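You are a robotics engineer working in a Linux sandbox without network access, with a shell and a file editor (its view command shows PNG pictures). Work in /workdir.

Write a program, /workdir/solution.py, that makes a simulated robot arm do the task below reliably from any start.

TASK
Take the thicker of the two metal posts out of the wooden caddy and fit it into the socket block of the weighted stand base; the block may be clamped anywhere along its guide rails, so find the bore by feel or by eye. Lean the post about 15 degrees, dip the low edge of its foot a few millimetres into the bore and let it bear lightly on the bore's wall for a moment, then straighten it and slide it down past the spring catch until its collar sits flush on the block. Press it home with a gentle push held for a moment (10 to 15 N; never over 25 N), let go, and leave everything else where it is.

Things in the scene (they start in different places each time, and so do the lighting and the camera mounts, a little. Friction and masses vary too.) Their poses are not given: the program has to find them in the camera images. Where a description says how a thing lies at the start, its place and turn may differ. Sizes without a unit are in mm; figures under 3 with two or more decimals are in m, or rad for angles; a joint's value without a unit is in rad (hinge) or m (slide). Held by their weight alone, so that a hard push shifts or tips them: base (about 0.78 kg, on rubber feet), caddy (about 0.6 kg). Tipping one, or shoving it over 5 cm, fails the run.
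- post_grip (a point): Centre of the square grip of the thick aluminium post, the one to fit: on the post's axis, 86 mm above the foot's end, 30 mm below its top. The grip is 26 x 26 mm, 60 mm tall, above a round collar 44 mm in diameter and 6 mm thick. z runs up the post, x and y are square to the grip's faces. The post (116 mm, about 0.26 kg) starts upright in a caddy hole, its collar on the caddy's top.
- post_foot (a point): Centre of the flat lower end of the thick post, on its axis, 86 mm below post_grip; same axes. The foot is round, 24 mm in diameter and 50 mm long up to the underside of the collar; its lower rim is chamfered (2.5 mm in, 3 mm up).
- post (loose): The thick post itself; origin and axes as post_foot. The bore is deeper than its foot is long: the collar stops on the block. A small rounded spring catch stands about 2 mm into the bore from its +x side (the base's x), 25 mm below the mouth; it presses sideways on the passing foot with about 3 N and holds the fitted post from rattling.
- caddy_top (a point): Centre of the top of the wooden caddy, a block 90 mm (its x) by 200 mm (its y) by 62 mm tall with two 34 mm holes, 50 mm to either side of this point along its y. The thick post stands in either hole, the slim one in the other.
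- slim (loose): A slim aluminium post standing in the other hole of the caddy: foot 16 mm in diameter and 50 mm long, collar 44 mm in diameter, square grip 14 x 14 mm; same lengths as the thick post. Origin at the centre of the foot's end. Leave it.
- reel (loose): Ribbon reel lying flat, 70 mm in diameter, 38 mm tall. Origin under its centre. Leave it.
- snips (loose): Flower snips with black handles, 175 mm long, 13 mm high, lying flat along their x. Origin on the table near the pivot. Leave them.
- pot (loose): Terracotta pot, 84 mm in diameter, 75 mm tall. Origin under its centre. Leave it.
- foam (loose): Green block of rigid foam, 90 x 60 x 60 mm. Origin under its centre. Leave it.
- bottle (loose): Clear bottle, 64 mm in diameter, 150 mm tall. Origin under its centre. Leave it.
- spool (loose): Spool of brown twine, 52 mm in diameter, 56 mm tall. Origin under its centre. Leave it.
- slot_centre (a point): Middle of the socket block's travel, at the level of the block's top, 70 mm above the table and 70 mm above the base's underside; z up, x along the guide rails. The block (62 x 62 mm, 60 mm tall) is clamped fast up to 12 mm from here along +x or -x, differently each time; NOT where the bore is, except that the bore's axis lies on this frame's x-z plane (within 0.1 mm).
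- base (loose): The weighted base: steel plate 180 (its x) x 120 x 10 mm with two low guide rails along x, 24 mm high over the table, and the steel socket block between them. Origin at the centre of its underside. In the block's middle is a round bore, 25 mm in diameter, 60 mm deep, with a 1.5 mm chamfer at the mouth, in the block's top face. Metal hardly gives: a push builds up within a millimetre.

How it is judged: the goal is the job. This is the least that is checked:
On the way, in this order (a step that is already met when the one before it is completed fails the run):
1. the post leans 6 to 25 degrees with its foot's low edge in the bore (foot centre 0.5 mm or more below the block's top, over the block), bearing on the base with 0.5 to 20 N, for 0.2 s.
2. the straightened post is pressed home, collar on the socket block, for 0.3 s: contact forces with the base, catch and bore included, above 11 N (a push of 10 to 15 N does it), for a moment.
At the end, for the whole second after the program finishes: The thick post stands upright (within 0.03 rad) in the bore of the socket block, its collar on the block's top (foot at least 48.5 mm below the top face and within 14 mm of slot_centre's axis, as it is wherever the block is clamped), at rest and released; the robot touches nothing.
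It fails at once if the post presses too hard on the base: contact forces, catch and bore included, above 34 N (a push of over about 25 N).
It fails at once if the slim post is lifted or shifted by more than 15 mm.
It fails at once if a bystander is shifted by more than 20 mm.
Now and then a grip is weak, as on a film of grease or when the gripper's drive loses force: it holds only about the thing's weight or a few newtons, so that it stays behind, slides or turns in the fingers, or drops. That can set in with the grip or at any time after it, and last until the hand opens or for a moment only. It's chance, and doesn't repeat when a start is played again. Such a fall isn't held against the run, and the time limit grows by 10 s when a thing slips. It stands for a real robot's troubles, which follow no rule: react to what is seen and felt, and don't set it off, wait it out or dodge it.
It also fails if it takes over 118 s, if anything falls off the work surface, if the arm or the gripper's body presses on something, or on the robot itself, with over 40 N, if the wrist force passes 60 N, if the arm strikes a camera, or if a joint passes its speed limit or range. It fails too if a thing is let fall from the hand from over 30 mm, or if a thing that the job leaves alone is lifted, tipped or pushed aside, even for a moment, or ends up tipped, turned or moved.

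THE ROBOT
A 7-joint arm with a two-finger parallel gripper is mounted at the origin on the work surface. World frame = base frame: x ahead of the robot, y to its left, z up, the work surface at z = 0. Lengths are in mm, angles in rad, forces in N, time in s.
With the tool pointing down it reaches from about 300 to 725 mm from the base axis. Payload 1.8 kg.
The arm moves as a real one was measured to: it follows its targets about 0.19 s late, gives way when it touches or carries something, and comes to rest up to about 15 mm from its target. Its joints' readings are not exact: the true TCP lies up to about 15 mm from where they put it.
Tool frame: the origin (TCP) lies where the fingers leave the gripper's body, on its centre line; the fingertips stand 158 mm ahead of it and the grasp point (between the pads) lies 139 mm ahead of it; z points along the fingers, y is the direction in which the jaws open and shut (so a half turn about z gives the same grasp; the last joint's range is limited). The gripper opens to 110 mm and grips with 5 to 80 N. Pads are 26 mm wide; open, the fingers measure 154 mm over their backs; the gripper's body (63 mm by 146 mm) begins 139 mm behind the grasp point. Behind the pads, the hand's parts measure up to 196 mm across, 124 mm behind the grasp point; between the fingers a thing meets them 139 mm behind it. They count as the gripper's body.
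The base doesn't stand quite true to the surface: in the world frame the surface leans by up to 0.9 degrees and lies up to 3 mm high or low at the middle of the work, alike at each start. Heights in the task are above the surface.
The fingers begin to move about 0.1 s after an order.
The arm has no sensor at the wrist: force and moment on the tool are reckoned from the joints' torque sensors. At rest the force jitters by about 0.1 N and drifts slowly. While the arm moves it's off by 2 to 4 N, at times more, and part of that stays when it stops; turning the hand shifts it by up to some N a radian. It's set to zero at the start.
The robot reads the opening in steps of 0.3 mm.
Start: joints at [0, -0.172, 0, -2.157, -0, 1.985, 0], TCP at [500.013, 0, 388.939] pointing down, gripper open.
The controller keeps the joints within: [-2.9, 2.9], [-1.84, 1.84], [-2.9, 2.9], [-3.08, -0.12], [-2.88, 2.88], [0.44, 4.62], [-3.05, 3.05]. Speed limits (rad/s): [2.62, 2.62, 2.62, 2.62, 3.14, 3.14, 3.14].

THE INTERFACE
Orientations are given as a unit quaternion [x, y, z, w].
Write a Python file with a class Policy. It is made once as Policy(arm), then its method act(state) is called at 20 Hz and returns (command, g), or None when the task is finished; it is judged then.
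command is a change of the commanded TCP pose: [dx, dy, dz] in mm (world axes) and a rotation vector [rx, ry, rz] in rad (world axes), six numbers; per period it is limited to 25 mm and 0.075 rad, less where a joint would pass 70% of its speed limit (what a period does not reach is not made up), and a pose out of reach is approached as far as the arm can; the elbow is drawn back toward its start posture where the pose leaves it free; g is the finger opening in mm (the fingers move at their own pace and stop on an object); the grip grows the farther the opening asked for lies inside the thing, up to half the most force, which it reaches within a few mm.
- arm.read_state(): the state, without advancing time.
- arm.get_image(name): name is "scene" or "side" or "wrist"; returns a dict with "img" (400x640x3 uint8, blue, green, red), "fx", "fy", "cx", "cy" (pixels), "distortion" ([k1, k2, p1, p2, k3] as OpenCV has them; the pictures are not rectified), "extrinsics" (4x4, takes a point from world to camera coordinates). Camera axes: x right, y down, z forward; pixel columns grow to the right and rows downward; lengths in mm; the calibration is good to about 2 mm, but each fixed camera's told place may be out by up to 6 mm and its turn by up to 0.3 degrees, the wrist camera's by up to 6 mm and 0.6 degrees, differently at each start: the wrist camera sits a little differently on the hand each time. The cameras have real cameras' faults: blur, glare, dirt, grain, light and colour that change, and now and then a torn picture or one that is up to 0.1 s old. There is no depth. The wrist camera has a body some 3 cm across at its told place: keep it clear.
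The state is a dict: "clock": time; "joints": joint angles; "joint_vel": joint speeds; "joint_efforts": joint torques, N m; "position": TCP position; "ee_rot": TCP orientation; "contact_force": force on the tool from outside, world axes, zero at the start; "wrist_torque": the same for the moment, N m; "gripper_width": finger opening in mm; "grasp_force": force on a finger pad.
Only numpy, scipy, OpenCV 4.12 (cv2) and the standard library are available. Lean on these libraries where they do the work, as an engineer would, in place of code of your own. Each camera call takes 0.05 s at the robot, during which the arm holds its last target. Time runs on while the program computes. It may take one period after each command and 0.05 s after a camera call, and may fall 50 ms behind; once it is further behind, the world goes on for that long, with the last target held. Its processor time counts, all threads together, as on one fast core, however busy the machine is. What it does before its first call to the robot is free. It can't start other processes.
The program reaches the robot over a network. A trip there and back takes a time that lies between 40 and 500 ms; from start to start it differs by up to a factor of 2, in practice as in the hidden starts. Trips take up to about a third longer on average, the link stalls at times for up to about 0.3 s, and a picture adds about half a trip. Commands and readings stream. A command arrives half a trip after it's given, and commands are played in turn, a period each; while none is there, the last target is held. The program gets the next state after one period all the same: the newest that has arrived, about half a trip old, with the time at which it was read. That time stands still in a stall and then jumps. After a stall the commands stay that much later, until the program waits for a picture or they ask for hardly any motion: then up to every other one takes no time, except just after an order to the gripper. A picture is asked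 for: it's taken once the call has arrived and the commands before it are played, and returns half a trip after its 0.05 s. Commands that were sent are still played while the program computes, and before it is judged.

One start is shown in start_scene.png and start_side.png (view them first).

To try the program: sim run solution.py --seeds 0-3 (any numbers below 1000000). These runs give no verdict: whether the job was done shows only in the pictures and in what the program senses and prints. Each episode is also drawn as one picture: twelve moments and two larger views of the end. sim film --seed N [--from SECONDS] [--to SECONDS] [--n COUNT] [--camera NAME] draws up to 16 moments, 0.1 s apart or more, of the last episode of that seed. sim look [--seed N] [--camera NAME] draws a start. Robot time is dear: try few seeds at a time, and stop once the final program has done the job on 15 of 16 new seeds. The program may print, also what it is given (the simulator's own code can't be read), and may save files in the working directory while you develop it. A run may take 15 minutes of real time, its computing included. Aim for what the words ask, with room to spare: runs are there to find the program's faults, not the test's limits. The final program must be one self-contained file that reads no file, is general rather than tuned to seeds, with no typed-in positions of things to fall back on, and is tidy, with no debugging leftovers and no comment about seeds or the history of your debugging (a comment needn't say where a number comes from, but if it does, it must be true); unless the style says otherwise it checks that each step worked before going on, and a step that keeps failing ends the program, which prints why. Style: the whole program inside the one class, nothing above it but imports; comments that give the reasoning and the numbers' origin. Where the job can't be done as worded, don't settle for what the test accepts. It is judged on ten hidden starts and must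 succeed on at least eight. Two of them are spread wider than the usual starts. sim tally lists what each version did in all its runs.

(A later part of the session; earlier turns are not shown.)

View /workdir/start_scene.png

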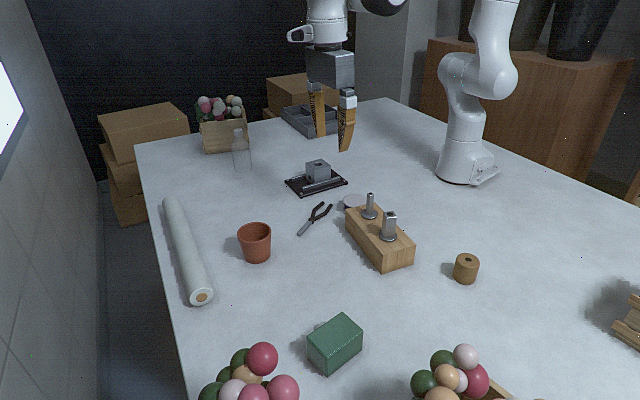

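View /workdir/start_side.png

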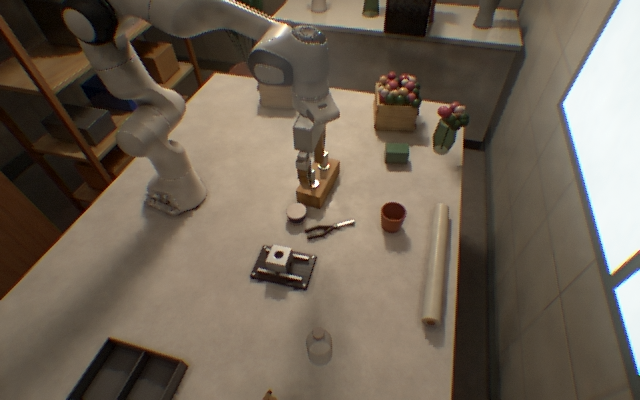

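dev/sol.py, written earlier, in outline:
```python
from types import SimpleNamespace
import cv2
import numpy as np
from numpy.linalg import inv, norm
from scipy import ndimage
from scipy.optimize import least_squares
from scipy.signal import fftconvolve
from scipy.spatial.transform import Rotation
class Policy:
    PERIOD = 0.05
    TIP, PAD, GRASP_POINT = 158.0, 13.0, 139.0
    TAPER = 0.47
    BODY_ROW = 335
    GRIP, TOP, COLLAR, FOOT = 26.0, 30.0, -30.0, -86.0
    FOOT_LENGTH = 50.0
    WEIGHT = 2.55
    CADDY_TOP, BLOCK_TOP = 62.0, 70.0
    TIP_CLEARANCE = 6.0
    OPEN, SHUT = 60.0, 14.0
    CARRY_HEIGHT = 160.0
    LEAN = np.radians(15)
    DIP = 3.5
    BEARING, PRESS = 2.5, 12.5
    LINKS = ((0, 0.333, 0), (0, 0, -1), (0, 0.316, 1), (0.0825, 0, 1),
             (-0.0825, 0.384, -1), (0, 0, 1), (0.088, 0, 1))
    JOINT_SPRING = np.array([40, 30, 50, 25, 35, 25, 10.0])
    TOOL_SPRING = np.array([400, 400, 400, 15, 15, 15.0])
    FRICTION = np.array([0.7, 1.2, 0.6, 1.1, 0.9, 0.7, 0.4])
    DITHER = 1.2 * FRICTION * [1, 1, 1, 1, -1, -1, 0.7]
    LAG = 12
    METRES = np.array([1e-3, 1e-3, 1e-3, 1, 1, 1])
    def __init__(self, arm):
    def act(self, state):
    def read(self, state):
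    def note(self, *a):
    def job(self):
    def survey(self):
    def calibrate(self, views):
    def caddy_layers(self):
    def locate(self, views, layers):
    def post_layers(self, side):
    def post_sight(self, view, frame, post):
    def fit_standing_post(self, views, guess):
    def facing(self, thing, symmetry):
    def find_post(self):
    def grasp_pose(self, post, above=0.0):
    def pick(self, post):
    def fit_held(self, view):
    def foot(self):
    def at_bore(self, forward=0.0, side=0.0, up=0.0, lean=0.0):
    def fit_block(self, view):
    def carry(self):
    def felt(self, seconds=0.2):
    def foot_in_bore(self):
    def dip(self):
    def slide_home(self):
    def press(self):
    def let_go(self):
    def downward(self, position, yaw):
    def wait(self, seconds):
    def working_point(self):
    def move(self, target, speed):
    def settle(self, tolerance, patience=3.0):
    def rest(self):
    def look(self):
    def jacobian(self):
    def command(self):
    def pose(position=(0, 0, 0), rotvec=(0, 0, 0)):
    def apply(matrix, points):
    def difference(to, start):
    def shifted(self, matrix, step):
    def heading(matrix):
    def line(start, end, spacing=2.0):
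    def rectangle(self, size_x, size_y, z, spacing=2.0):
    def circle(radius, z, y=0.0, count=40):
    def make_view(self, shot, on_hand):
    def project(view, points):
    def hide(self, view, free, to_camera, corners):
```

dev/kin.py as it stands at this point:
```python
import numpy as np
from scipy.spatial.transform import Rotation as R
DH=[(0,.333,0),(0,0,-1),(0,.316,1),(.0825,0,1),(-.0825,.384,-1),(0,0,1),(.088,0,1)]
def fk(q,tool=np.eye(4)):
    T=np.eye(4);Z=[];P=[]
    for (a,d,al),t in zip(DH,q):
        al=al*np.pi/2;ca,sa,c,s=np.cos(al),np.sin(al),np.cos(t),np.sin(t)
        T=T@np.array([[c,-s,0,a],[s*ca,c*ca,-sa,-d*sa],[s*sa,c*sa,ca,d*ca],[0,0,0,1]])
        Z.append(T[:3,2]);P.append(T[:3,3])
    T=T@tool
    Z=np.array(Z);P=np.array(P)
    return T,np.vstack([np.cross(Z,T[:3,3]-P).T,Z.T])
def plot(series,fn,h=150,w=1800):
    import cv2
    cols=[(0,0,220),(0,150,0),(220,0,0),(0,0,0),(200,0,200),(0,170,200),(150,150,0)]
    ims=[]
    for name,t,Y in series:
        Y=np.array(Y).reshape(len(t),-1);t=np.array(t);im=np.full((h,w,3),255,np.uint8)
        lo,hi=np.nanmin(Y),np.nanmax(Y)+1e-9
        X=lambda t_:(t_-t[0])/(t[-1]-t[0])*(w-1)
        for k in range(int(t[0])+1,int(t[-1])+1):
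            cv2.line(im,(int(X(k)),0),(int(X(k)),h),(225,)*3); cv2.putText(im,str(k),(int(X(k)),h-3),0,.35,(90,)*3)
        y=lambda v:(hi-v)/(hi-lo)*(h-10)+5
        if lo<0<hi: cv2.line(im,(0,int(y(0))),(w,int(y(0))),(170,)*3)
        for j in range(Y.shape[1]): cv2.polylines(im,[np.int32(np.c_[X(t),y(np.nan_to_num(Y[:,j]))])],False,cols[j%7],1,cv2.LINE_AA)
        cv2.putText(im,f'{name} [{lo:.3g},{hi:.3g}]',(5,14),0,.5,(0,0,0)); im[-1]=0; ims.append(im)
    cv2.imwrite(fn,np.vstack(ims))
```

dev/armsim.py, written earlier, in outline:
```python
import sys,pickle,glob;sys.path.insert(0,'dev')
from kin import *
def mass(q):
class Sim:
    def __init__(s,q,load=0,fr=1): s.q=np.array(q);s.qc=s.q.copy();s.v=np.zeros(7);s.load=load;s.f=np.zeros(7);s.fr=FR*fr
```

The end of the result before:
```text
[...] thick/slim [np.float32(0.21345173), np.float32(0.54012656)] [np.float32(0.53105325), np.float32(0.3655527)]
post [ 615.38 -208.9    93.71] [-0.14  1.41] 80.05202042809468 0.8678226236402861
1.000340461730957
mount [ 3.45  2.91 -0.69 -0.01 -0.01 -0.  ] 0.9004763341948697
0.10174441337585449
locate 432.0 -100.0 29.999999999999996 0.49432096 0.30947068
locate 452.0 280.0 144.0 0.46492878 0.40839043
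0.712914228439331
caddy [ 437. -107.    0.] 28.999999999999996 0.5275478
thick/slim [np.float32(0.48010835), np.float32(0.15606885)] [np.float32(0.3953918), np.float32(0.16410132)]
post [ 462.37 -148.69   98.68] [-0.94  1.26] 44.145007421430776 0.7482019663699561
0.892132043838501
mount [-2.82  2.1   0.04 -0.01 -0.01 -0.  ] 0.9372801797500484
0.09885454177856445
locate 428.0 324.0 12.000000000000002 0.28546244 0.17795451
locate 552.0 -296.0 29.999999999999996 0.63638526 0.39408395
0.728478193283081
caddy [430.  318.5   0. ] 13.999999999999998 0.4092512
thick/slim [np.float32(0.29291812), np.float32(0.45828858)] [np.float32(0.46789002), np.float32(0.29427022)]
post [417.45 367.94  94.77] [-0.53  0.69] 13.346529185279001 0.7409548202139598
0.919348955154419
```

```bash
cd /workdir; sim run dev/trial.py --seeds 2
```

```text
seed 2: ran (53.99 s, 1.24 s of it while the program computed)
  peaks (forces smoothed over 0.04 s; joint_speed as a share of its limit): {'wrist_N': 9.86, 'joint_speed': 0.27}
  printed:
      1.8 mount [ 0.36  3.86  1.46 -0.    0.    0.01] 0.9
      1.8 locate 404.0 -148.0 156.0 0.5 0.32
      1.8 locate 572.0 264.0 150.0 0.48 0.46
      6.3 caddy [ 406. -152.    0.] 158.0 0.77
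      6.3 thick/slim [0.47 0.24] [0.32 0.51]
      6.3 post [ 425.01 -104.41   92.71] [-0.82  1.83] 73.6 0.84
      8.3 settle 0.65 [-0.37 -1.02  0.41]
      9.3 post [ 424.92 -104.5    92.78] [-0.77  2.08] 74.64 0.63
     12.4 settle 1.55 [-1.01 -0.27 -0.68]
     13.5 post [ 424.85 -104.59   93.78] [-0.75  2.03] 73.49 0.49
     14.6 settle 0.65 [-0.29 -0.13 -0.21]
     16.8 grip 38.9 39.99
     16.8 held prior [ -0.08   0.   134.05] [-1.73 -0.  ] [ -0.08   1.5  134.05] [-1.73 -1.5 ]
     16.8 held [ -1.9    0.22 133.34] [-1.26  0.02] foot [ -0.01   0.19 219.32] 0.35
     18.7 held [ -1.48  -0.79 133.44] [-1.34 -0.02] foot [  0.53  -0.77 219.42] 0.37
     22.9 held [ -2.57   0.05 133.37] [-1.47  0.33] foot [ -0.35  -0.45 219.34] 0.45
     22.9 block search [584.6 271.    0. ] 0.68
     22.9 block [584.93 270.75  65.64] [ 0.03 -0.04] 151.44 0.75
     25.1 held [ -2.97   0.48 133.87] [-1.17 -0.1 ] foot [ -1.22   0.63 219.85] 0.48
     25.1 block [583.77 271.13  74.96] [0.01 0.09] 151.81 0.62
     27.0 held [ -3.01   0.13 134.13] [-0.89  0.12] foot [ -1.68  -0.05 220.12] 0.42
     27.0 block [582.76 271.99  69.29] [-0.19  0.21] 151.32 0.61
     31.2 settle 3.0 [0.75 3.85 0.82]
     32.4 held [ -3.58  -0.27 135.03] [-0.59  0.35] foot [ -2.7   -0.8  221.03] 0.51
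     33.2 hover [-2.94 -2.87  7.34] [-0.17 -0.1  -2.83  0.63  0.31 -0.01]
     35.3 dipped [-1.3  -2.46 -4.34] [ 0.04 -0.37 -0.46 -0.02  0.01 -0.01]
     37.2 bearing [-1.42  0.4  -5.62] [ 1.24 -1.22  0.05 -0.29 -0.18  0.03]
     38.3 held [ -3.44  -0.79 133.6 ] [-0.98 -0.03] foot [ -1.97  -0.74 219.59] 0.46
     41.5 straight [-2.66  0.18 -8.4 ] [ 0.31  0.79 -0.79 -0.49 -0.31 -0.01]
     44.7 slid [ -0.57   1.14 -49.82] [ 0.24  1.25  1.59 -0.57 -0.18  0.02]
     47.0 pressed [ -0.98   1.37 -55.18] [ 0.75  1.68 11.01 -0.39 -0.07  0.07] 8.46
     48.1 held [ -3.06  -0.37 135.89] [-0.01  0.11] foot [ -3.04  -0.53 221.89] 0.44
     48.1 pressed [ -1.01   1.26 -55.23] [ 0.56  1.21 11.17 -0.31 -0.06  0.04] 8.62
     50.2 released [ 0.63  1.04  1.43 -0.68 -0.17  0.05]
     52.5 post [579.41 271.25 101.76] [-2.84 -0.05] 17.28 0.85
    data/run_224089108.pkl
seed 2 drawn, picture: /workdir/pics/film_4_2.png
1 run
```

```bash
cd /workdir; cat > dev/show.py <<'E'
import sys,pickle,glob,os;sys.path.insert(0,'dev')
from sol import *
from kin import plot
f=sys.argv[1] if len(sys.argv)>1 else max(glob.glob('data/run*'),key=os.path.getmtime)
D=pickle.load(open(f,'rb'));p=Policy(None);O=[]
for n,im,st,k in [i for i in D['imgs'] if i[0]=='wrist'][2:]:
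    c=im['img'][70:330,190:450].astype(float);c=((c/c.max())**.75*255).astype(np.uint8);c=cv2.resize(c,(480,480),interpolation=cv2.INTER_CUBIC);cv2.putText(c,'%.1f'%st['clock'],(5,20),0,.6,(0,0,255),2);O.append(c)
O=O[:16];O+=[O[0]*0]*(-len(O)%4)
cv2.imwrite('a.png',np.vstack([np.hstack(O[i:i+4]) for i in range(0,len(O),4)]))
L=[l for l in D['log'] if l['held'] is not None and l['bore'][2,3]>0]
H=[p.pose(l['st']['position'],Rotation.from_quat(l['st']['ee_rot']).as_rotvec()) for l in L]
ft=np.array([p.apply(inv(l['bore'])@h@l['held'],(0,0,-86)) for l,h in zip(L,H)]);gf=np.array([p.apply(inv(l['bore'])@l['goal']@l['held'],(0,0,-86)) for l in L])
ax=np.degrees([(inv(l['bore'])@h@l['held'])[:2,2] for l,h in zip(L,H)]);ga=np.degrees([(inv(l['bore'])@l['goal']@l['held'])[:2,2] for l in L])
W=np.array([np.r_[l['bore'][:3,:3].T@(l['w']-L[-1]['unl'])[:3],l['bore'][:3,:3].T@(l['w']-L[-1]['unl'])[3:]] for l in L]);t=np.array([l['st']['clock'] for l in L])
m=np.arange(len(L))>=np.argmax(gf[:,2]<25)
plot([(n,t[m],y[m]) for n,y in [('x',np.c_[ft[:,0],gf[:,0]].clip(-6,6)),('y',np.c_[ft[:,1],gf[:,1]].clip(-6,6)),('z',np.c_[ft[:,2],gf[:,2]]),('tilt',np.c_[ax,ga].clip(-3,3)),('F',W[:,:3]),('M',W[:,3:]),('trim',np.array([l['trim']*[1,1,1,200,200,200] for l in L])),('w',np.array([[l['st']['gripper_width'],l['st']['grasp_force']] for l in L]))]],'b.png',h=170)
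E
python3 dev/show.py
```

View /workdir/a.png

View /workdir/b.png

View /workdir/pics/film_4_2.png

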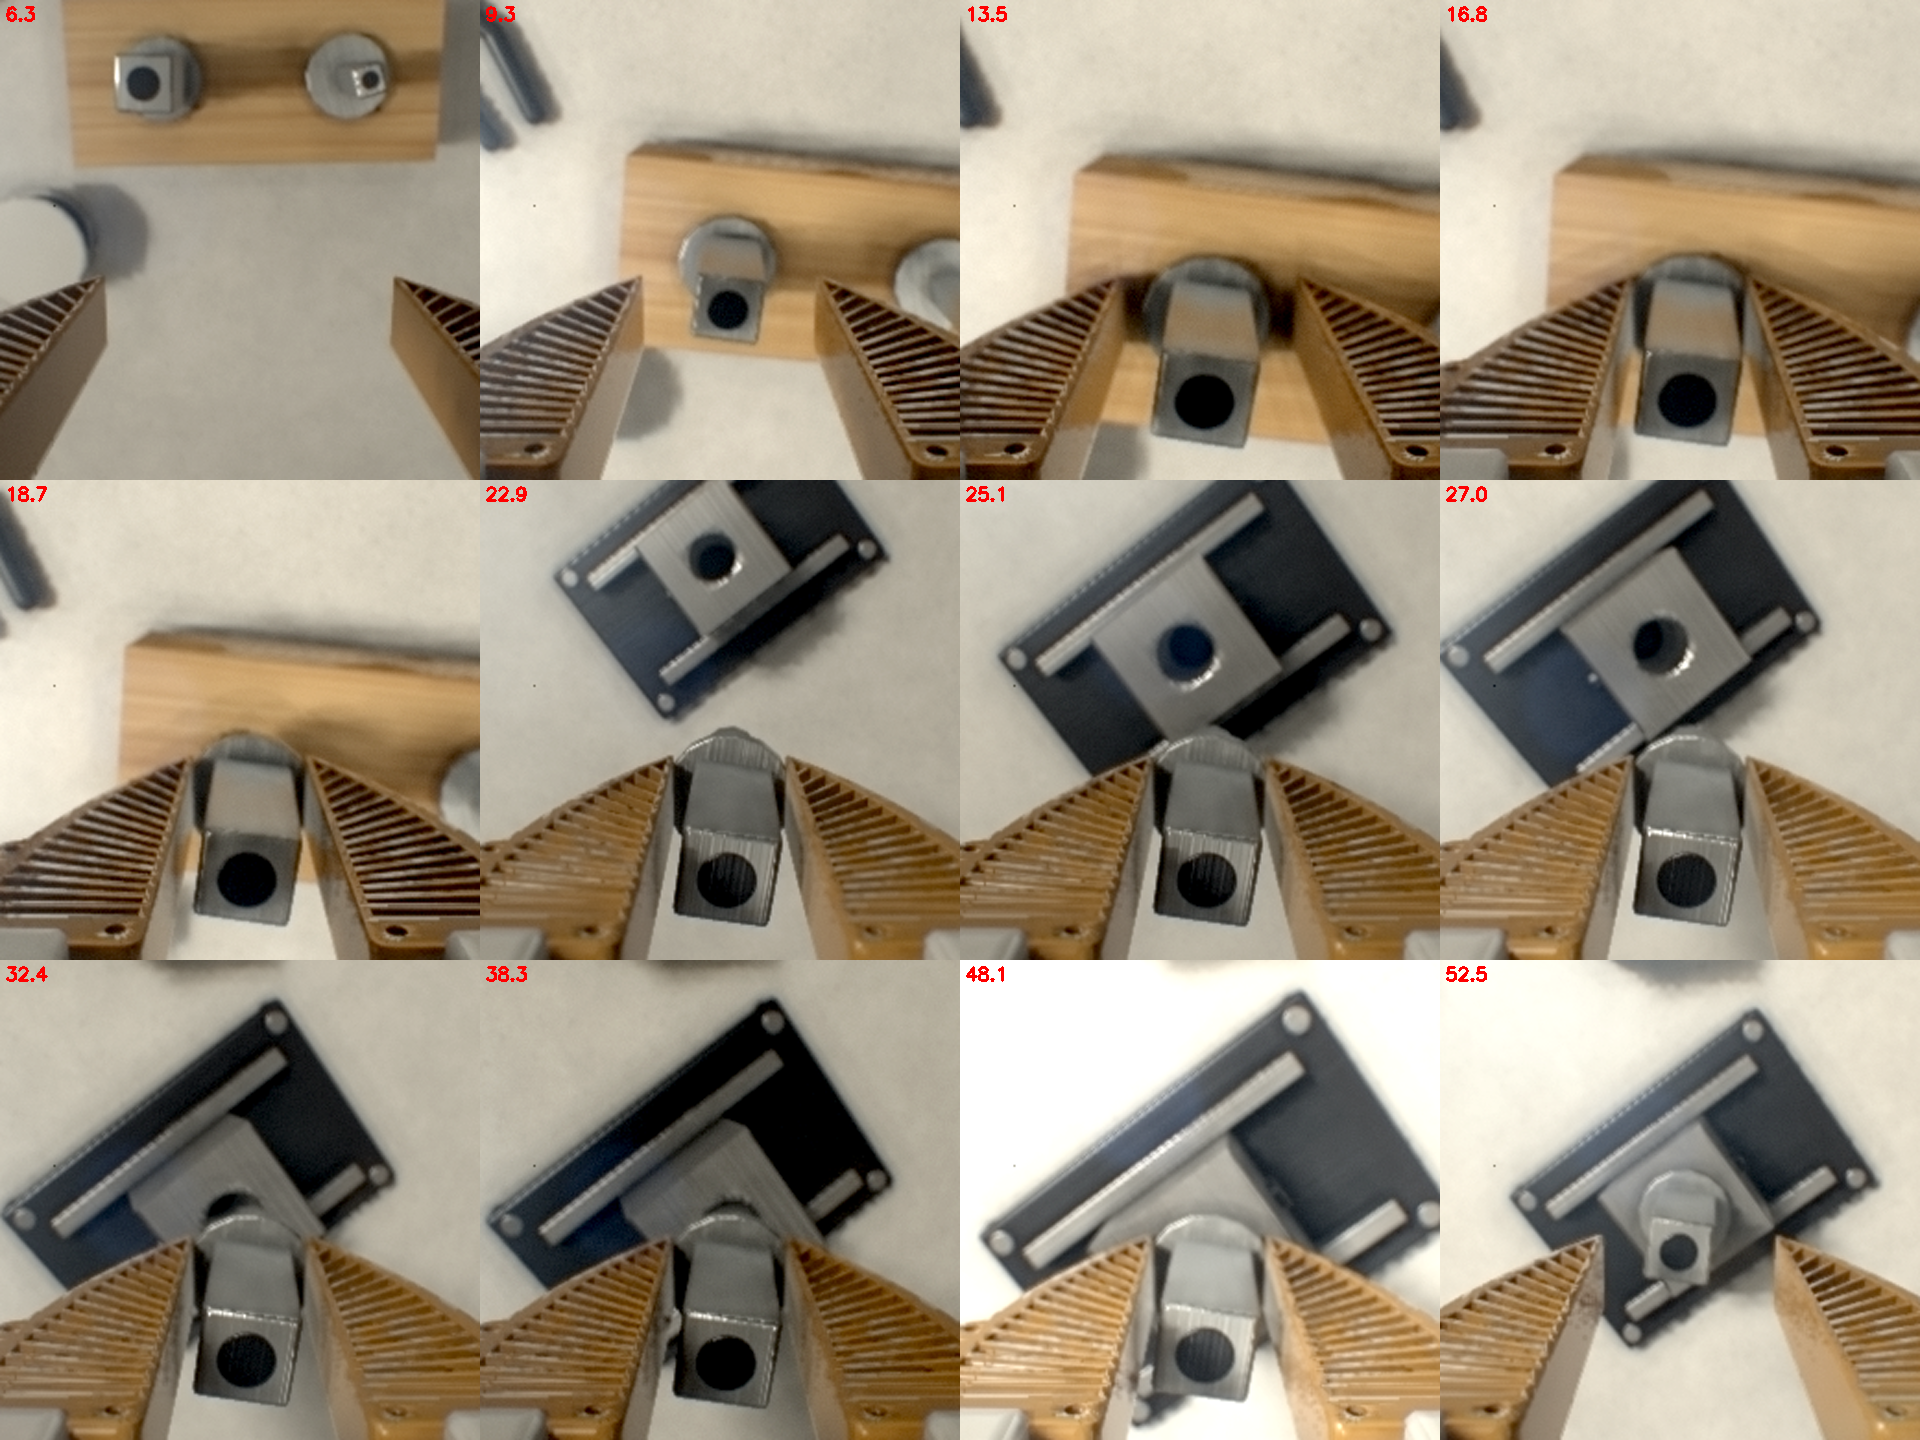

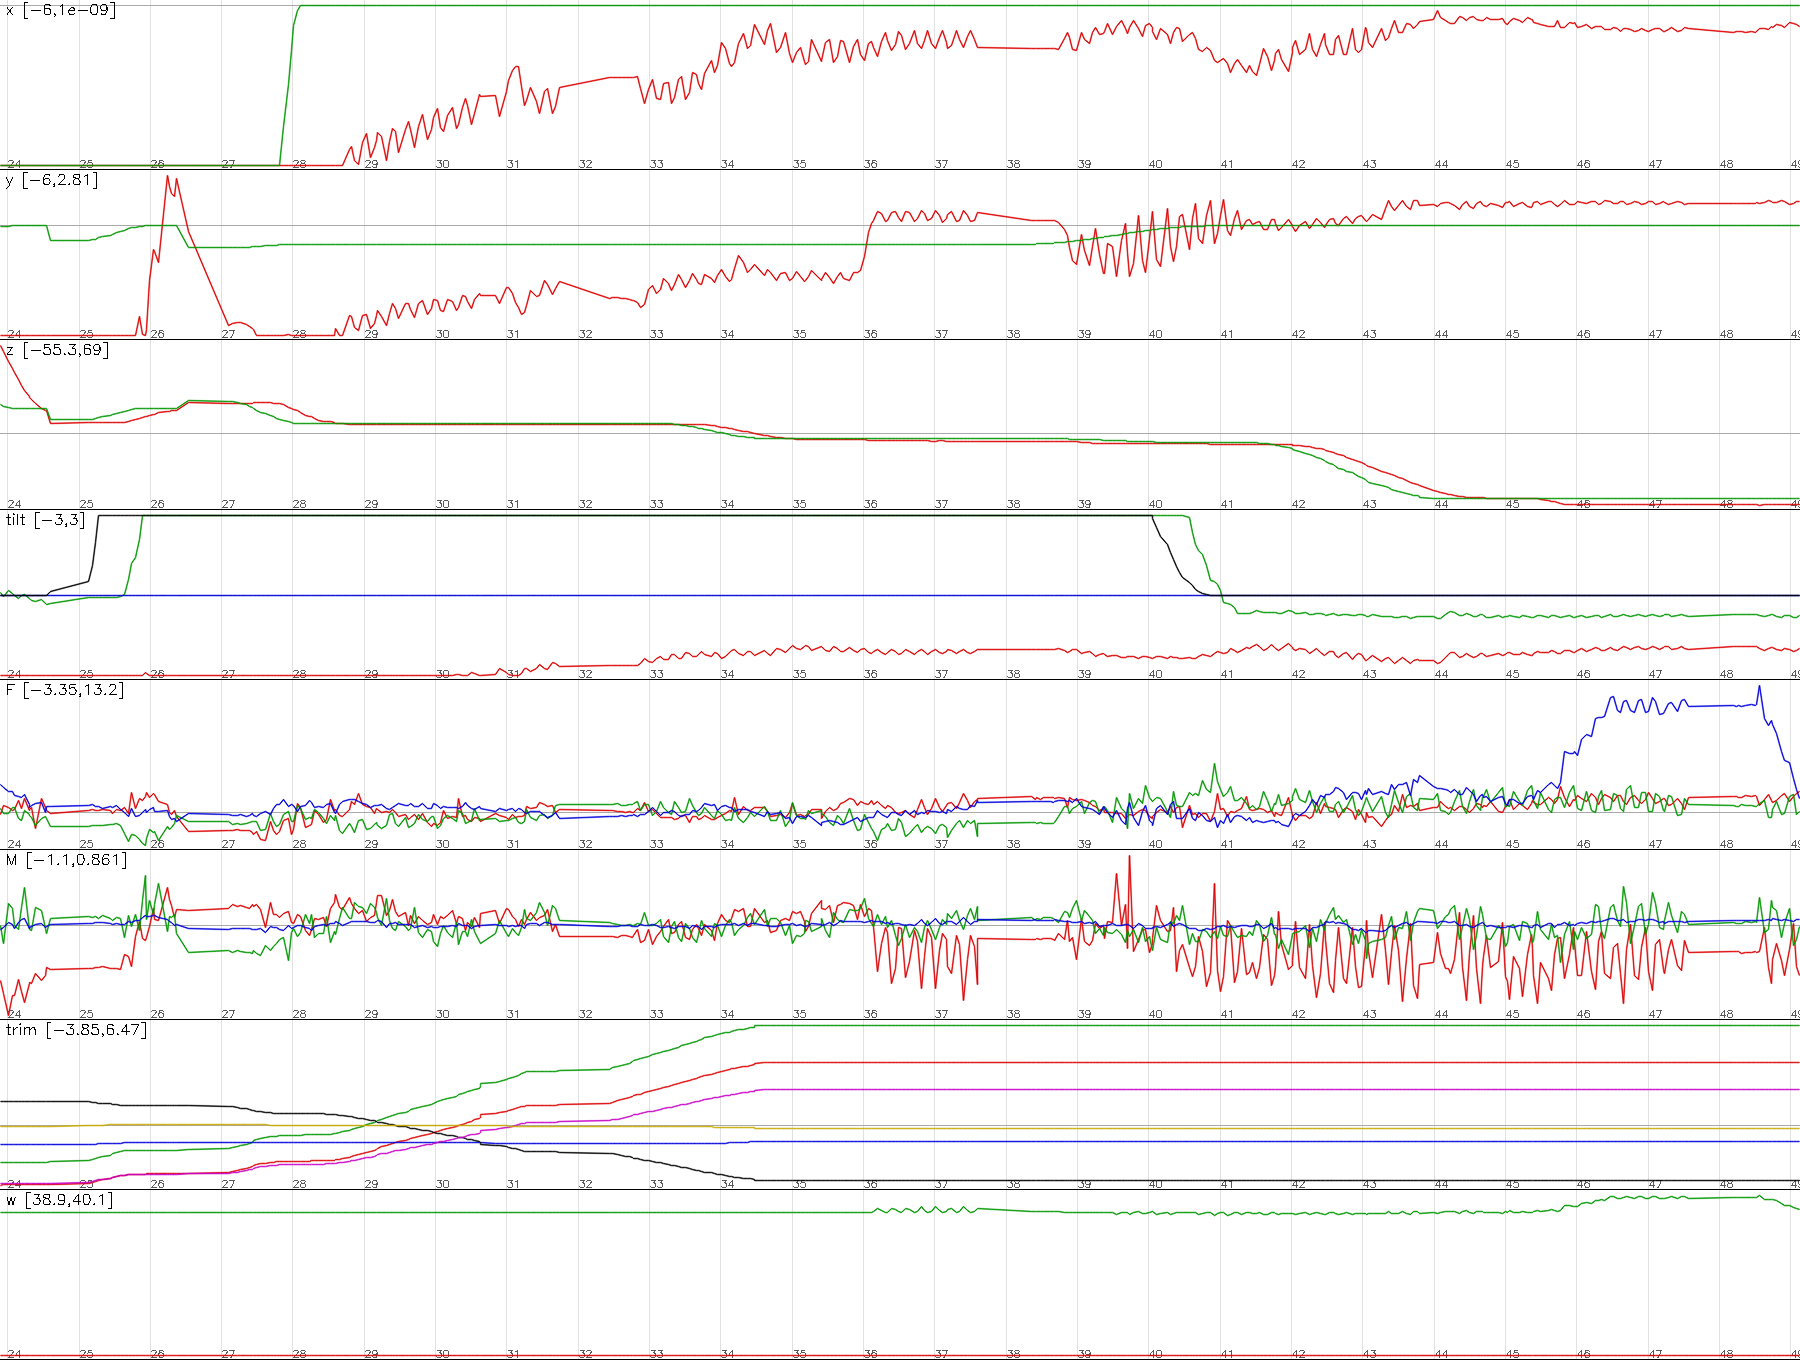

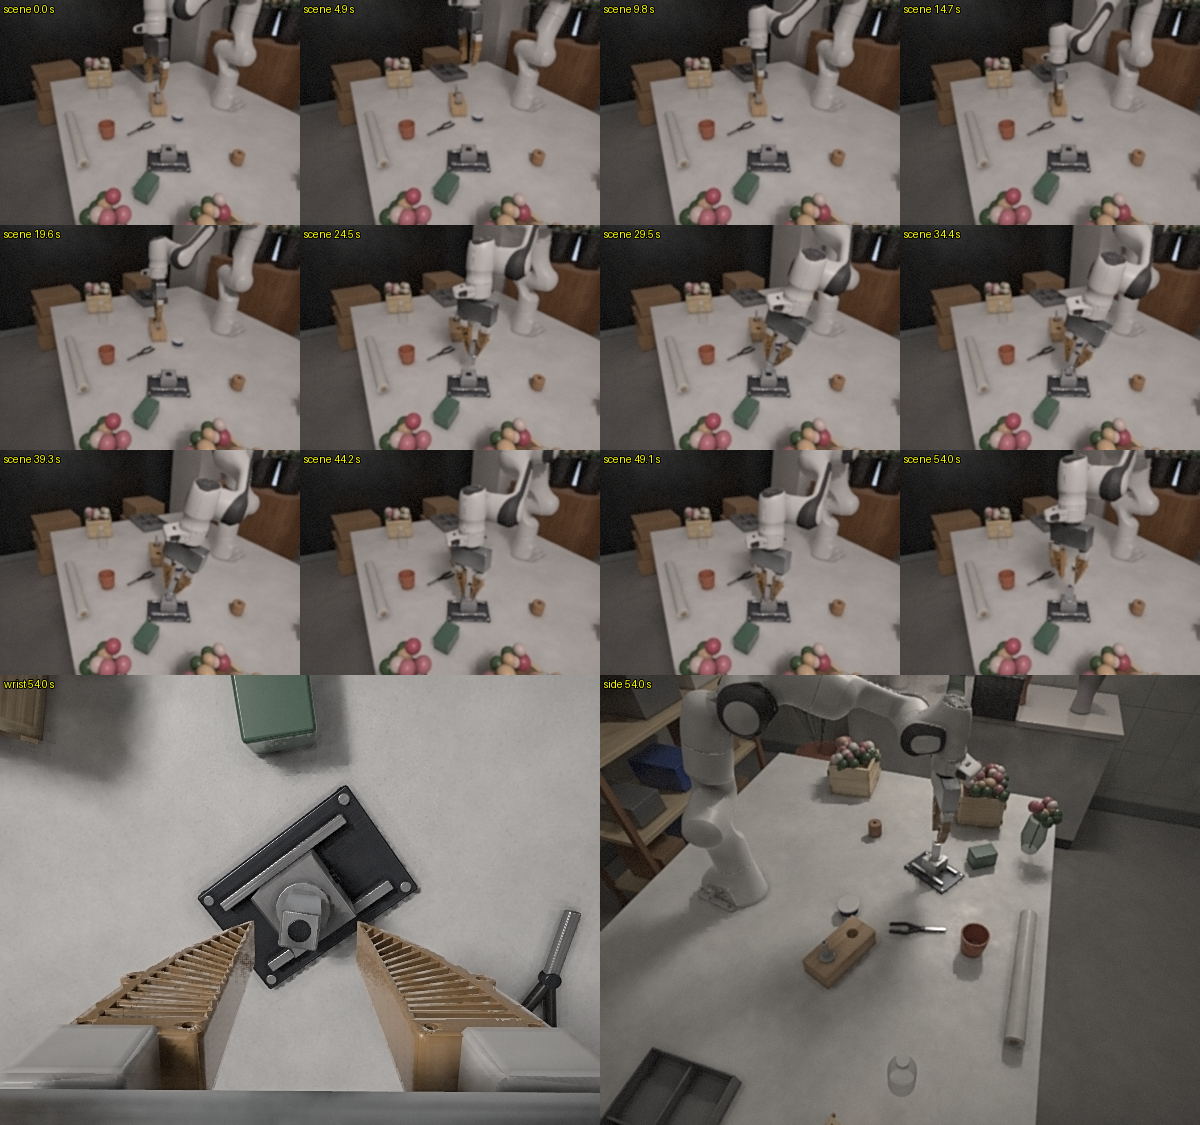

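```bash
cd /workdir; cat > dev/v9.py <<'E'
import os
from armsim import *
f=sys.argv[1] if len(sys.argv)>1 else max(glob.glob('data/run*'),key=os.path.getmtime)
L=pickle.load(open(f,'rb'))['log'];t=np.array([l['st']['clock'] for l in L])
def dif(a,b):return np.r_[a[:3,3]-b[:3,3],R.from_matrix(a[:3,:3]@b[:3,:3].T).as_rotvec()]
def TT(p,Rm):
    T=np.eye(4);T[:3,:3]=Rm;T[:3,3]=p;return T
H=[TT(l['st']['position'],R.from_quat(l['st']['ee_rot']).as_matrix()) for l in L]
E=np.array([dif(H[i],L[max(i-11,0)]['goal']) for i in range(len(L))]);T=np.array([l['trim'] for l in L]);W=np.array([l['w'] for l in L]);Q=np.array([l['st']['joints'] for l in L])
plot([('e',t,E[:,:3].clip(-8,8)),('er',t,E[:,3:].clip(-.06,.06)),('trim',t,T[:,:3]),('trimr',t,T[:,3:]),('F',t,W[:,:3]),('M',t,W[:,3:]),('q',t,Q[:,[0,2,4]]),('w',t,[[l['st']['gripper_width'],l['st']['grasp_force']] for l in L])],'b.png',h=170)
E
python3 dev/v9.py; cat > dev/t2.py <<'E'
import sys,pickle,glob,time,os;sys.path.insert(0,'dev')
from sol import *
np.set_printoptions(precision=2,suppress=True,linewidth=200)
D=pickle.load(open(max(glob.glob('data/run*'),key=os.path.getmtime),'rb'));p=Policy(None);p.mount=D['mount'];p.told_mount=D['told']
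V=[]
for n,im,st,k in [i for i in D['imgs'] if i[0]=='wrist'][2:]:
    p.read(st);V.append(p.make_view(im,True));print(p.difference(V[-1].hand,p.hand)*[1,1,1,57,57,57],st['joint_vel'].max())
post=p.pose((424.9,-104.5,95),(0,0,np.radians(74)))
sig=np.array([5,5,8,.001,.001,.1])
for name,E,rs in (('disc',lambda r:p.circle(r,30),(7.2,7.5,7.8,8.1)),('sq',lambda r:p.rectangle(r,r,30),(24,25,26)),('col',lambda r:p.circle(r,-30)[np.r_[20:40]],(21.5,22))):
  for r in rs:
    for vs in ([0],[1],[2],[0,1],[0,1,2]):
        T,s=p.fit(lambda _:[(V[k],V[k].from_world,E(r)) for k in vs],post,sig);print(name,r,vs,T[:3,3],round(s,2))
E
python3 dev/t2.py
```

View /workdir/b.png

```text
[ 0.3   0.87 -0.03  0.04 -0.01  0.15] 0.009129869504567647
[-0.  0. -0. -0.  0.  0.] 0.0013927721841906864
[ 0.  0.  0. -0. -0.  0.] 0.0012362204787011678
[ 0.  0.  0. -0. -0.  0.] 0.0011364995913139538
[ 0.01  0.    0.   -0.   -0.    0.  ] 0.0015477998211803727
[ 0.07 -0.12 -0.1  -0.04 -0.01 -0.02] 0.06084144072093515
[ 0.    0.01  0.11  0.06  0.01 -0.  ] 0.05914445425654834
[ 0.32 -0.55  0.07  0.07  0.03 -0.06] 0.05583724141827339
[ 0.09 -0.16 -0.04  0.05  0.03 -0.02] 0.011911349710005407
[-0.  0. -0. -0.  0.  0.] 0.0018586319876636023
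[-0.  0. -0. -0. -0.  0.] 0.0009731264096891251
[-0.  0.  0.  0. -0.  0.] 0.0008996841228486543
disc 7.2 [0] [ 423.71 -105.1   108.17] 1.0
disc 7.2 [1] [ 424.92 -106.98   93.59] 0.47
disc 7.2 [2] [ 424.45 -105.34   99.43] 0.29
disc 7.2 [0, 1] [ 423.88 -104.55  103.99] 0.6
disc 7.2 [0, 1, 2] [ 424.53 -103.87   97.93] 0.45
disc 7.5 [0] [ 424.09 -104.16  100.08] 1.0
disc 7.5 [1] [ 424.75 -107.31   94.18] 0.46
disc 7.5 [2] [ 423.61 -105.05   97.96] 0.28
disc 7.5 [0, 1] [ 424.31 -103.72   96.03] 0.58
disc 7.5 [0, 1, 2] [ 424.2  -103.89   97.84] 0.45
disc 7.8 [0] [ 424.46 -103.28   92.24] 1.0
disc 7.8 [1] [ 424.67 -107.4    95.  ] 0.43
disc 7.8 [2] [ 423.22 -104.56   97.23] 0.27
disc 7.8 [0, 1] [ 424.33 -103.51   94.24] 0.6
disc 7.8 [0, 1, 2] [ 424.14 -103.95   98.37] 0.44
disc 8.1 [0] [ 424.83 -102.37   84.57] 1.0
disc 8.1 [1] [ 424.23 -107.27   95.03] 0.4
disc 8.1 [2] [ 422.91 -104.19   96.88] 0.23
disc 8.1 [0, 1] [ 424.68 -102.62   86.71] 0.57
disc 8.1 [0, 1, 2] [ 424.13 -104.     98.57] 0.44
sq 24 [0] [ 424.66 -103.06   88.93] 0.78
sq 24 [1] [ 424.59 -104.7    96.57] 0.63
sq 24 [2] [ 426.28 -103.45   99.75] 0.4
sq 24 [0, 1] [ 424.6 -104.2   97.5] 0.57
sq 24 [0, 1, 2] [ 424.61 -103.86   96.68] 0.49
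sq 25 [0] [ 424.83 -102.42   87.84] 0.78
sq 25 [1] [ 423.23 -104.58   91.54] 0.57
sq 25 [2] [ 422.98 -102.71   96.35] 0.5
sq 25 [0, 1] [ 425.46 -104.27   96.82] 0.59
sq 25 [0, 1, 2] [ 425.67 -103.89   96.35] 0.47
sq 26 [0] [ 426.22 -102.69   86.68] 0.9
sq 26 [1] [ 423.04 -104.23   88.56] 0.5
sq 26 [2] [ 423.   -102.42   95.63] 0.45
sq 26 [0, 1] [ 425.2  -103.85   94.1 ] 0.53
sq 26 [0, 1, 2] [ 425.02 -103.69   93.5 ] 0.44
col 21.5 [0] [ 425.36 -106.11   98.06] 0.84
col 21.5 [1] [ 425.7  -104.06   95.16] 0.67
col 21.5 [2] [ 424.68 -102.42   97.93] 0.62
col 21.5 [0, 1] [ 425.76 -105.61   95.41] 0.66
col 21.5 [0, 1, 2] [ 425.55 -103.33   97.56] 0.51
col 22 [0] [ 425.07 -105.72   95.68] 0.84
col 22 [1] [ 425.36 -104.4    95.73] 0.71
col 22 [2] [ 424.02 -102.52   97.22] 0.71
col 22 [0, 1] [ 425.21 -105.5    95.24] 0.73
col 22 [0, 1, 2] [ 425.26 -105.39   95.61] 0.54
```

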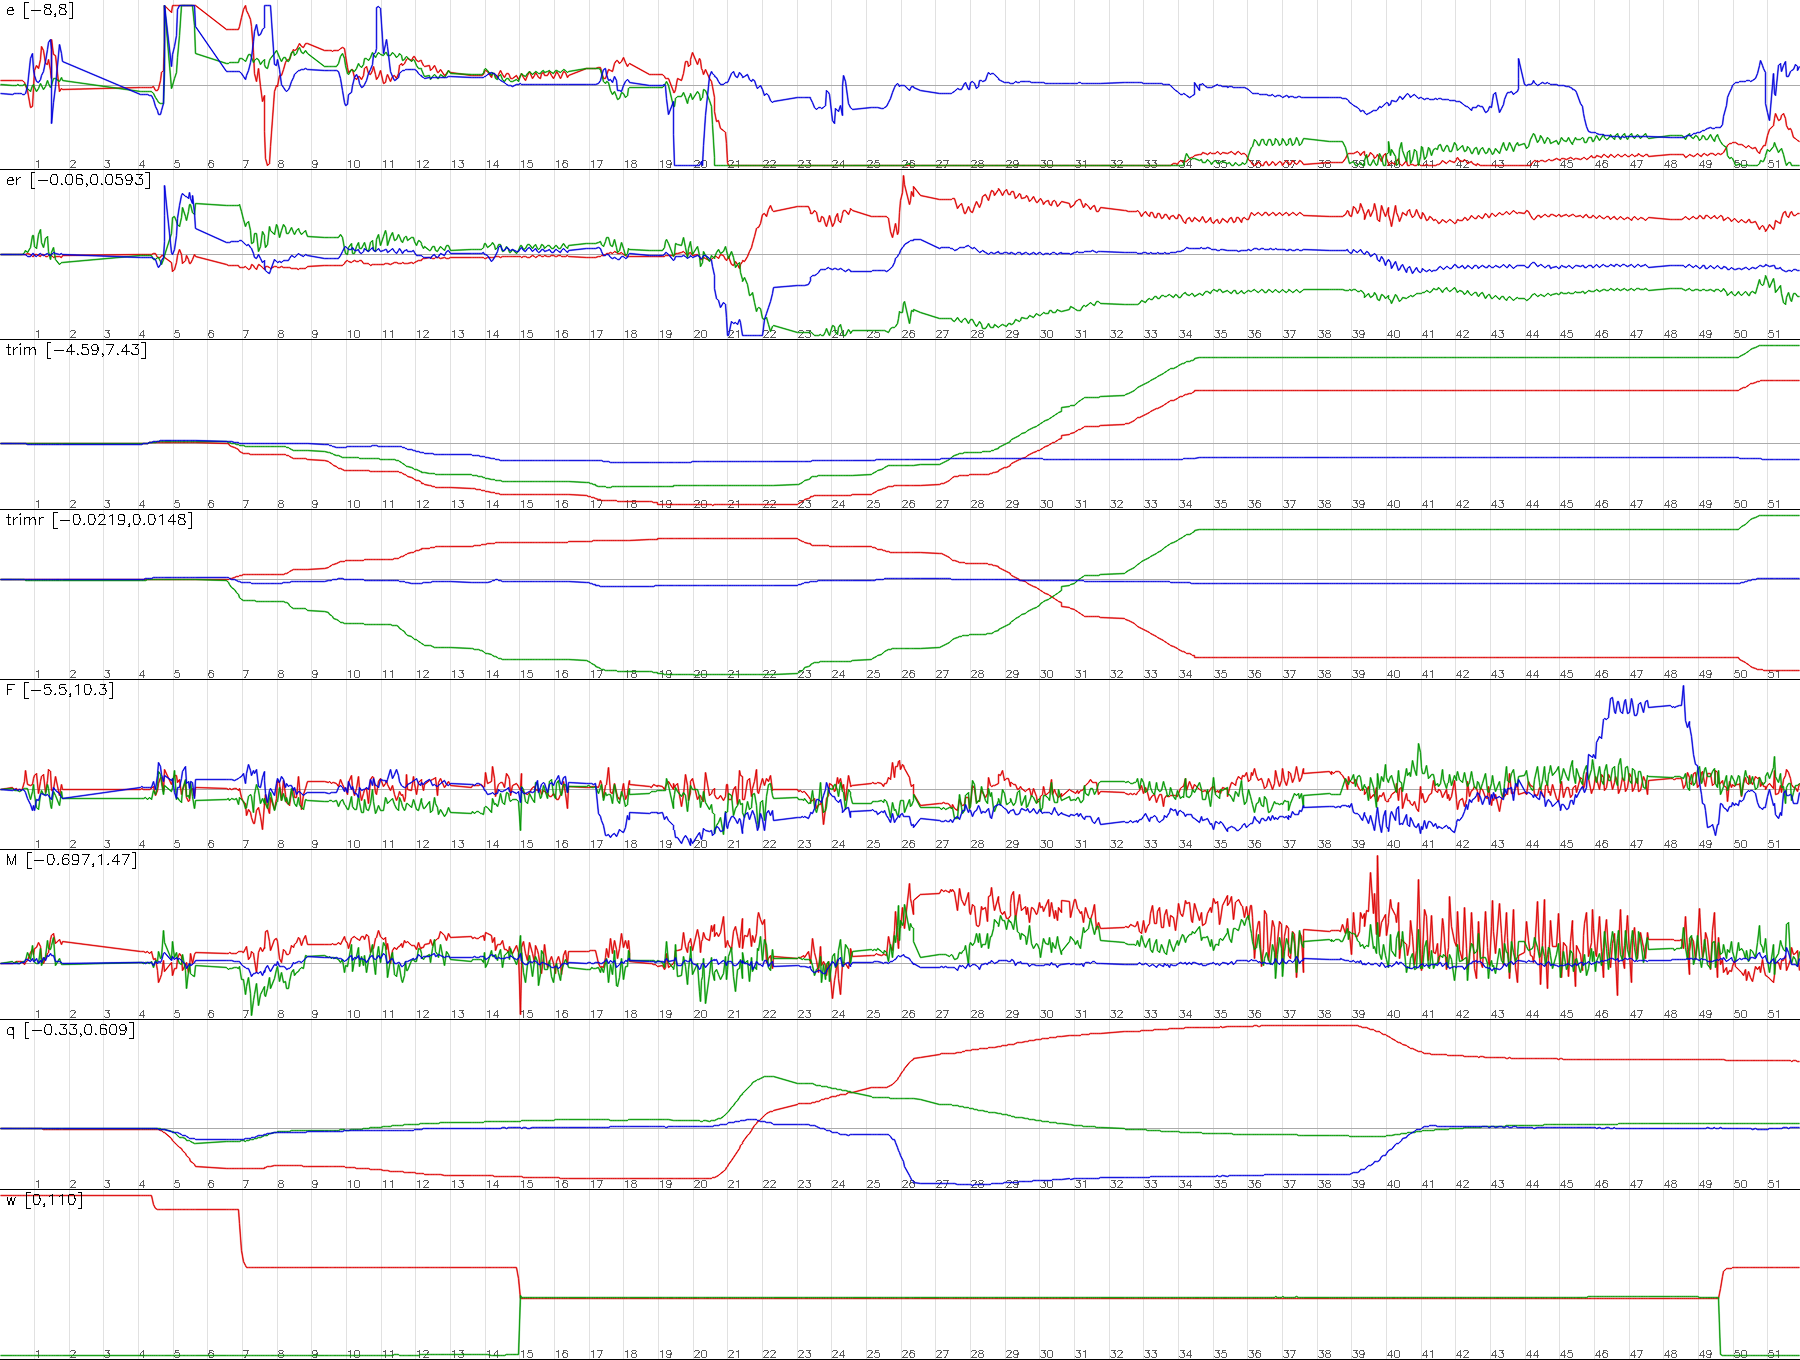

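```bash
cd /workdir; cat > dev/t3.py <<'E'
exec(open('dev/t2.py').read().split("post=p.pose")[0].replace("print(","str(("). replace(".max())",".max()))"))
I=[i for i in D['imgs'] if i[0]=='wrist'][2:]
post=p.pose((424.3,-104.0,97.8),(0,0,np.radians(74)));O=[]
for k in range(3):
    v=V[k];E=p.post_sight(v,v.from_world,post)[2];u=p.project(v,p.apply(v.from_world@post,E[:,:3]));c=np.int32(u.mean(0))-60
    im=I[k][1]['img'][c[1]:c[1]+120,c[0]:c[0]+120];im=cv2.resize(im,None,fx=8,fy=8,interpolation=cv2.INTER_CUBIC)
    s,n,w=p.find_edges(v,v.from_world@post,E,4);print(v.grain)
    for a,b,ww in zip(u,s,w):
        cv2.circle(im,tuple(np.int32((a-c+.5)*8)),2,(0,255,0),-1);cv2.circle(im,tuple(np.int32((b-c+.5)*8)),2,(0,0,int(255*ww)),-1)
    O.append(im)
cv2.imwrite('a.png',np.hstack(O[1:]))
E
python3 dev/t3.py
```

View /workdir/a.png

```text
2.2855408
2.4180646
2.2915244
```

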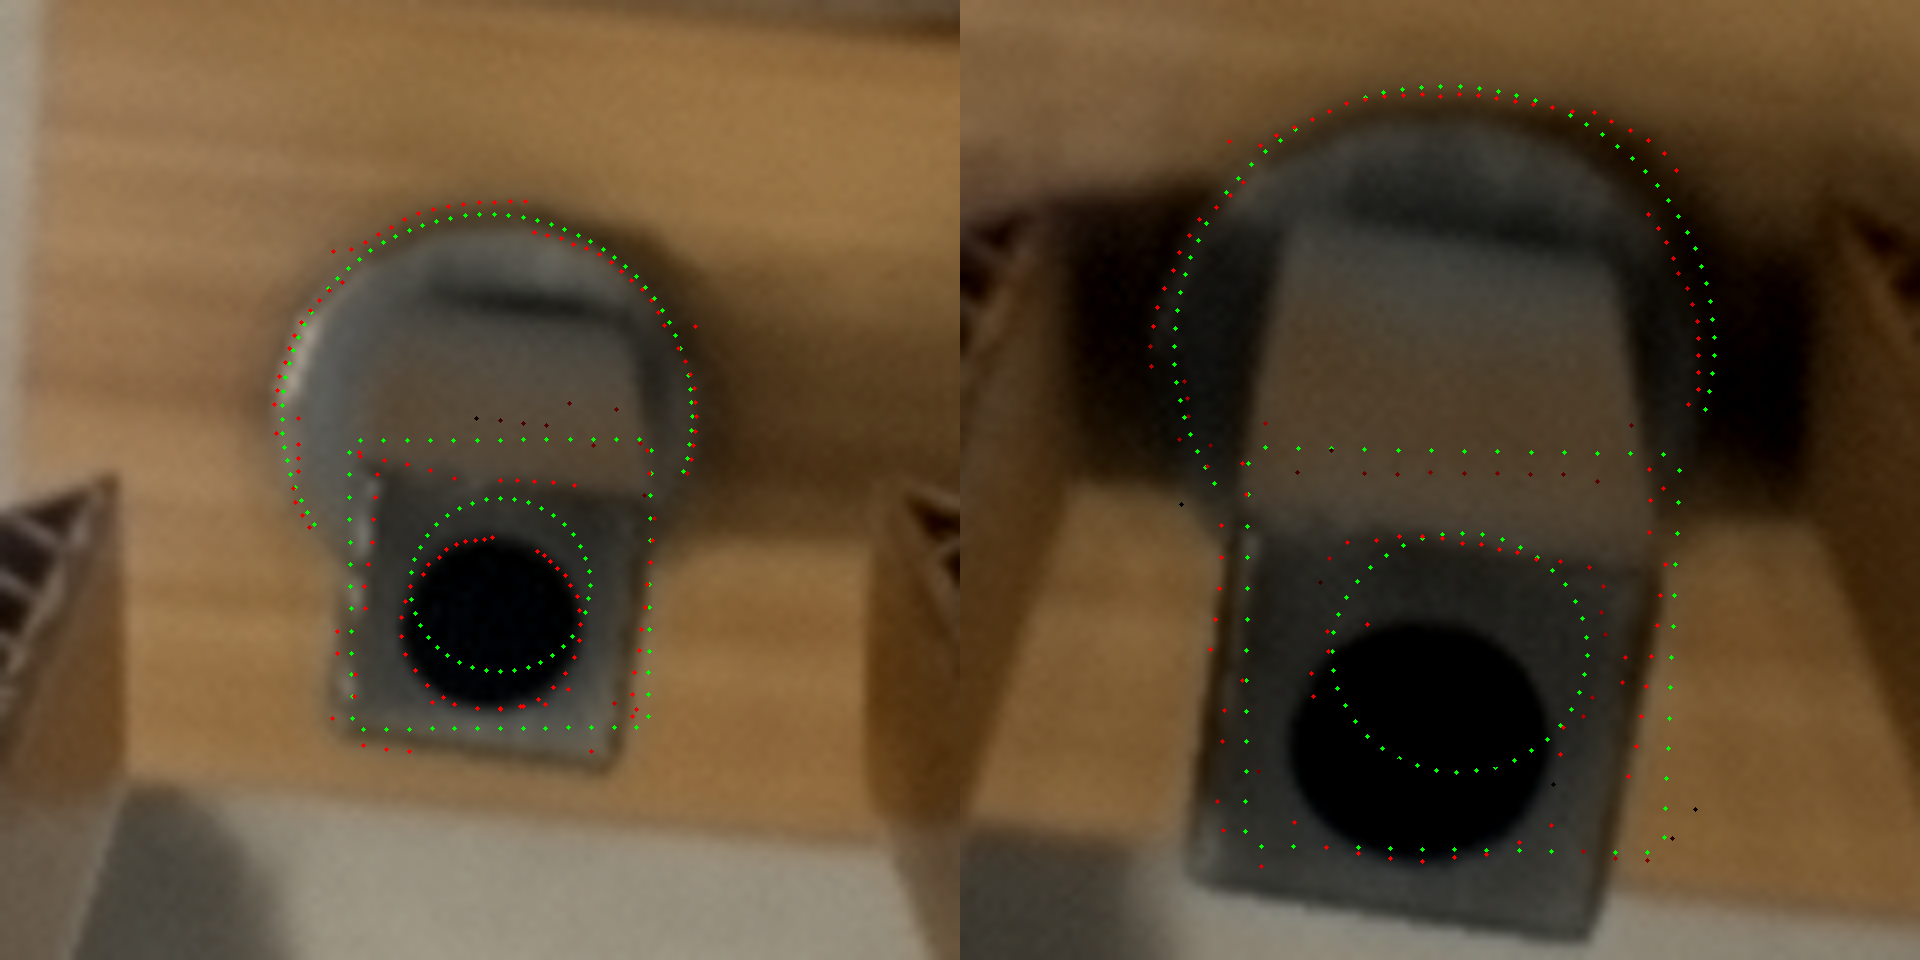

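```bash
cd /workdir; cat > dev/t4.py <<'E'
exec(open('dev/t2.py').read().split("post=p.pose")[0].replace("print(","str(("). replace(".max())",".max()))"))
def tri(V,pts):
    A=0;b=0;L=[]
    for v,x in zip(V,pts):
        o=inv(v.from_world)[:3,3];d=(x-o)/norm(x-o);M=np.eye(3)-np.outer(d,d);A=A+M;b=b+M@o;L.append((M,o))
    X=np.linalg.solve(A,b);return X,[M@(X-o) for M,o in L]
def det(vs,layers,c,z,edges):
  P=[]
  for k in vs:
    v=V[k];T,s=p.search([v],layers,c,14,.4,np.radians(np.arange(0,90,3)));T=T@p.pose((0,0,z))
    T,q=p.fit(lambda b:[(v,v.from_world,p.visible(v,v.free,v.from_world@b,edges))],T,np.array([5,5,20,.001,.001,.1]));P.append(T[:3,3]);print(k,T[:3,3],round(s,2),round(q,2),np.degrees(p.heading(T)),'cam',inv(v.from_world)[:3,3])
  print(tri([V[k] for k in vs],P));print(tri([V[k] for k in vs[1:]],P[1:]))
det([0,1,2,3],p.post_layers(26)[:2],(424,-104),128,p.circle(7.5,0))
det([0,1,2,3],p.post_layers(26)[:2],(424,-104),128,p.rectangle(26,26,0))
lay=[("dark", p.circle(13.2,70)), ("edge", p.rectangle(62, 62,70, 1))]
det([5,6,7],lay,(583,271),70,p.rectangle(62,62,0))
det([5,6,7],lay,(583,271),70,p.circle(13.2,-.7))
E
python3 dev/t4.py
```

```text
0 [ 424.02 -104.27  131.08] 0.63 1.0 66.00001328277534 cam [ 409.45 -138.97  433.72]
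1 [ 423.58 -102.84  135.66] 0.64 0.99 66.00001271771325 cam [ 497.46 -119.16  367.12]
2 [ 424.14 -101.39  138.56] 0.71 0.99 65.99995326693417 cam [ 494.76 -118.94  291.95]
3 [ 423.42 -101.31  136.54] 0.73 0.99 65.99989535758147 cam [ 495.36 -119.54  291.92]
(array([ 423.83, -102.65,  137.31]), [array([0.1 , 2.3 , 0.27]), array([-0.25,  0.3 ,  0.1 ]), array([ 0.16, -1.38, -0.23]), array([-0.01, -1.23, -0.14])])
(array([ 426.38, -102.49,  143.49]), [array([ 0.28,  0.9 , -0.03]), array([-0.05, -0.53, -0.04]), array([-0.23, -0.37,  0.06])])
0 [ 424.4  -101.26  111.52] 0.63 0.7 66.96384858687463 cam [ 409.45 -138.97  433.72]
1 [ 420.18 -102.42  124.42] 0.64 0.76 65.77975956207895 cam [ 497.46 -119.16  367.12]
2 [ 422.2  -100.9   131.49] 0.71 0.74 66.18438253567729 cam [ 494.76 -118.94  291.95]
3 [ 418.67 -100.46  124.85] 0.73 0.76 65.29684241664387 cam [ 495.36 -119.54  291.92]
(array([ 423.39, -102.47,  134.57]), [array([0.05, 1.47, 0.17]), array([-0.01,  0.64,  0.05]), array([-0.22, -1.23, -0.04]), array([ 0.18, -0.88, -0.18])])
(array([ 425.09, -102.39,  138.74]), [array([ 0.34,  1.02, -0.04]), array([-0.36, -0.68,  0.08]), array([ 0.02, -0.33, -0.05])])
5 [584.86 270.47  63.6 ] 0.64 0.76 61.62872803166589 cam [558.66 251.   445.72]
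6 [581.84 270.67  65.51] 0.65 0.7 61.5454448678897 cam [601.74 272.01 370.36]
7 [581.96 275.85  80.14] 0.66 0.65 61.231709575580815 cam [570.47 338.52 370.55]
(array([583.09, 271.03,  61.99]), [array([-1.88,  0.48, -0.1 ]), array([ 1.47,  0.38, -0.1 ]), array([ 0.41, -0.86,  0.2 ])])
(array([582.11, 270.98,  59.16]), [array([ 0.68,  0.34, -0.05]), array([-0.68, -0.34,  0.05])])
5 [584.61 271.52  73.67] 0.64 1.0 60.00003727126768 cam [558.66 251.   445.72]
6 [582.2  272.32  70.44] 0.65 0.99 59.99992533550308 cam [601.74 272.01 370.36]
7 [583.13 272.37  66.42] 0.66 0.99 62.99949259723478 cam [570.47 338.52 370.55]
(array([583.35, 272.36,  69.44]), [array([-1.55,  0.61, -0.07]), array([ 1.21,  0.03, -0.08]), array([ 0.34, -0.64,  0.15])])
(array([582.56, 272.56,  68.43]), [array([ 0.49,  0.24, -0.03]), array([-0.49, -0.24,  0.03])])
```

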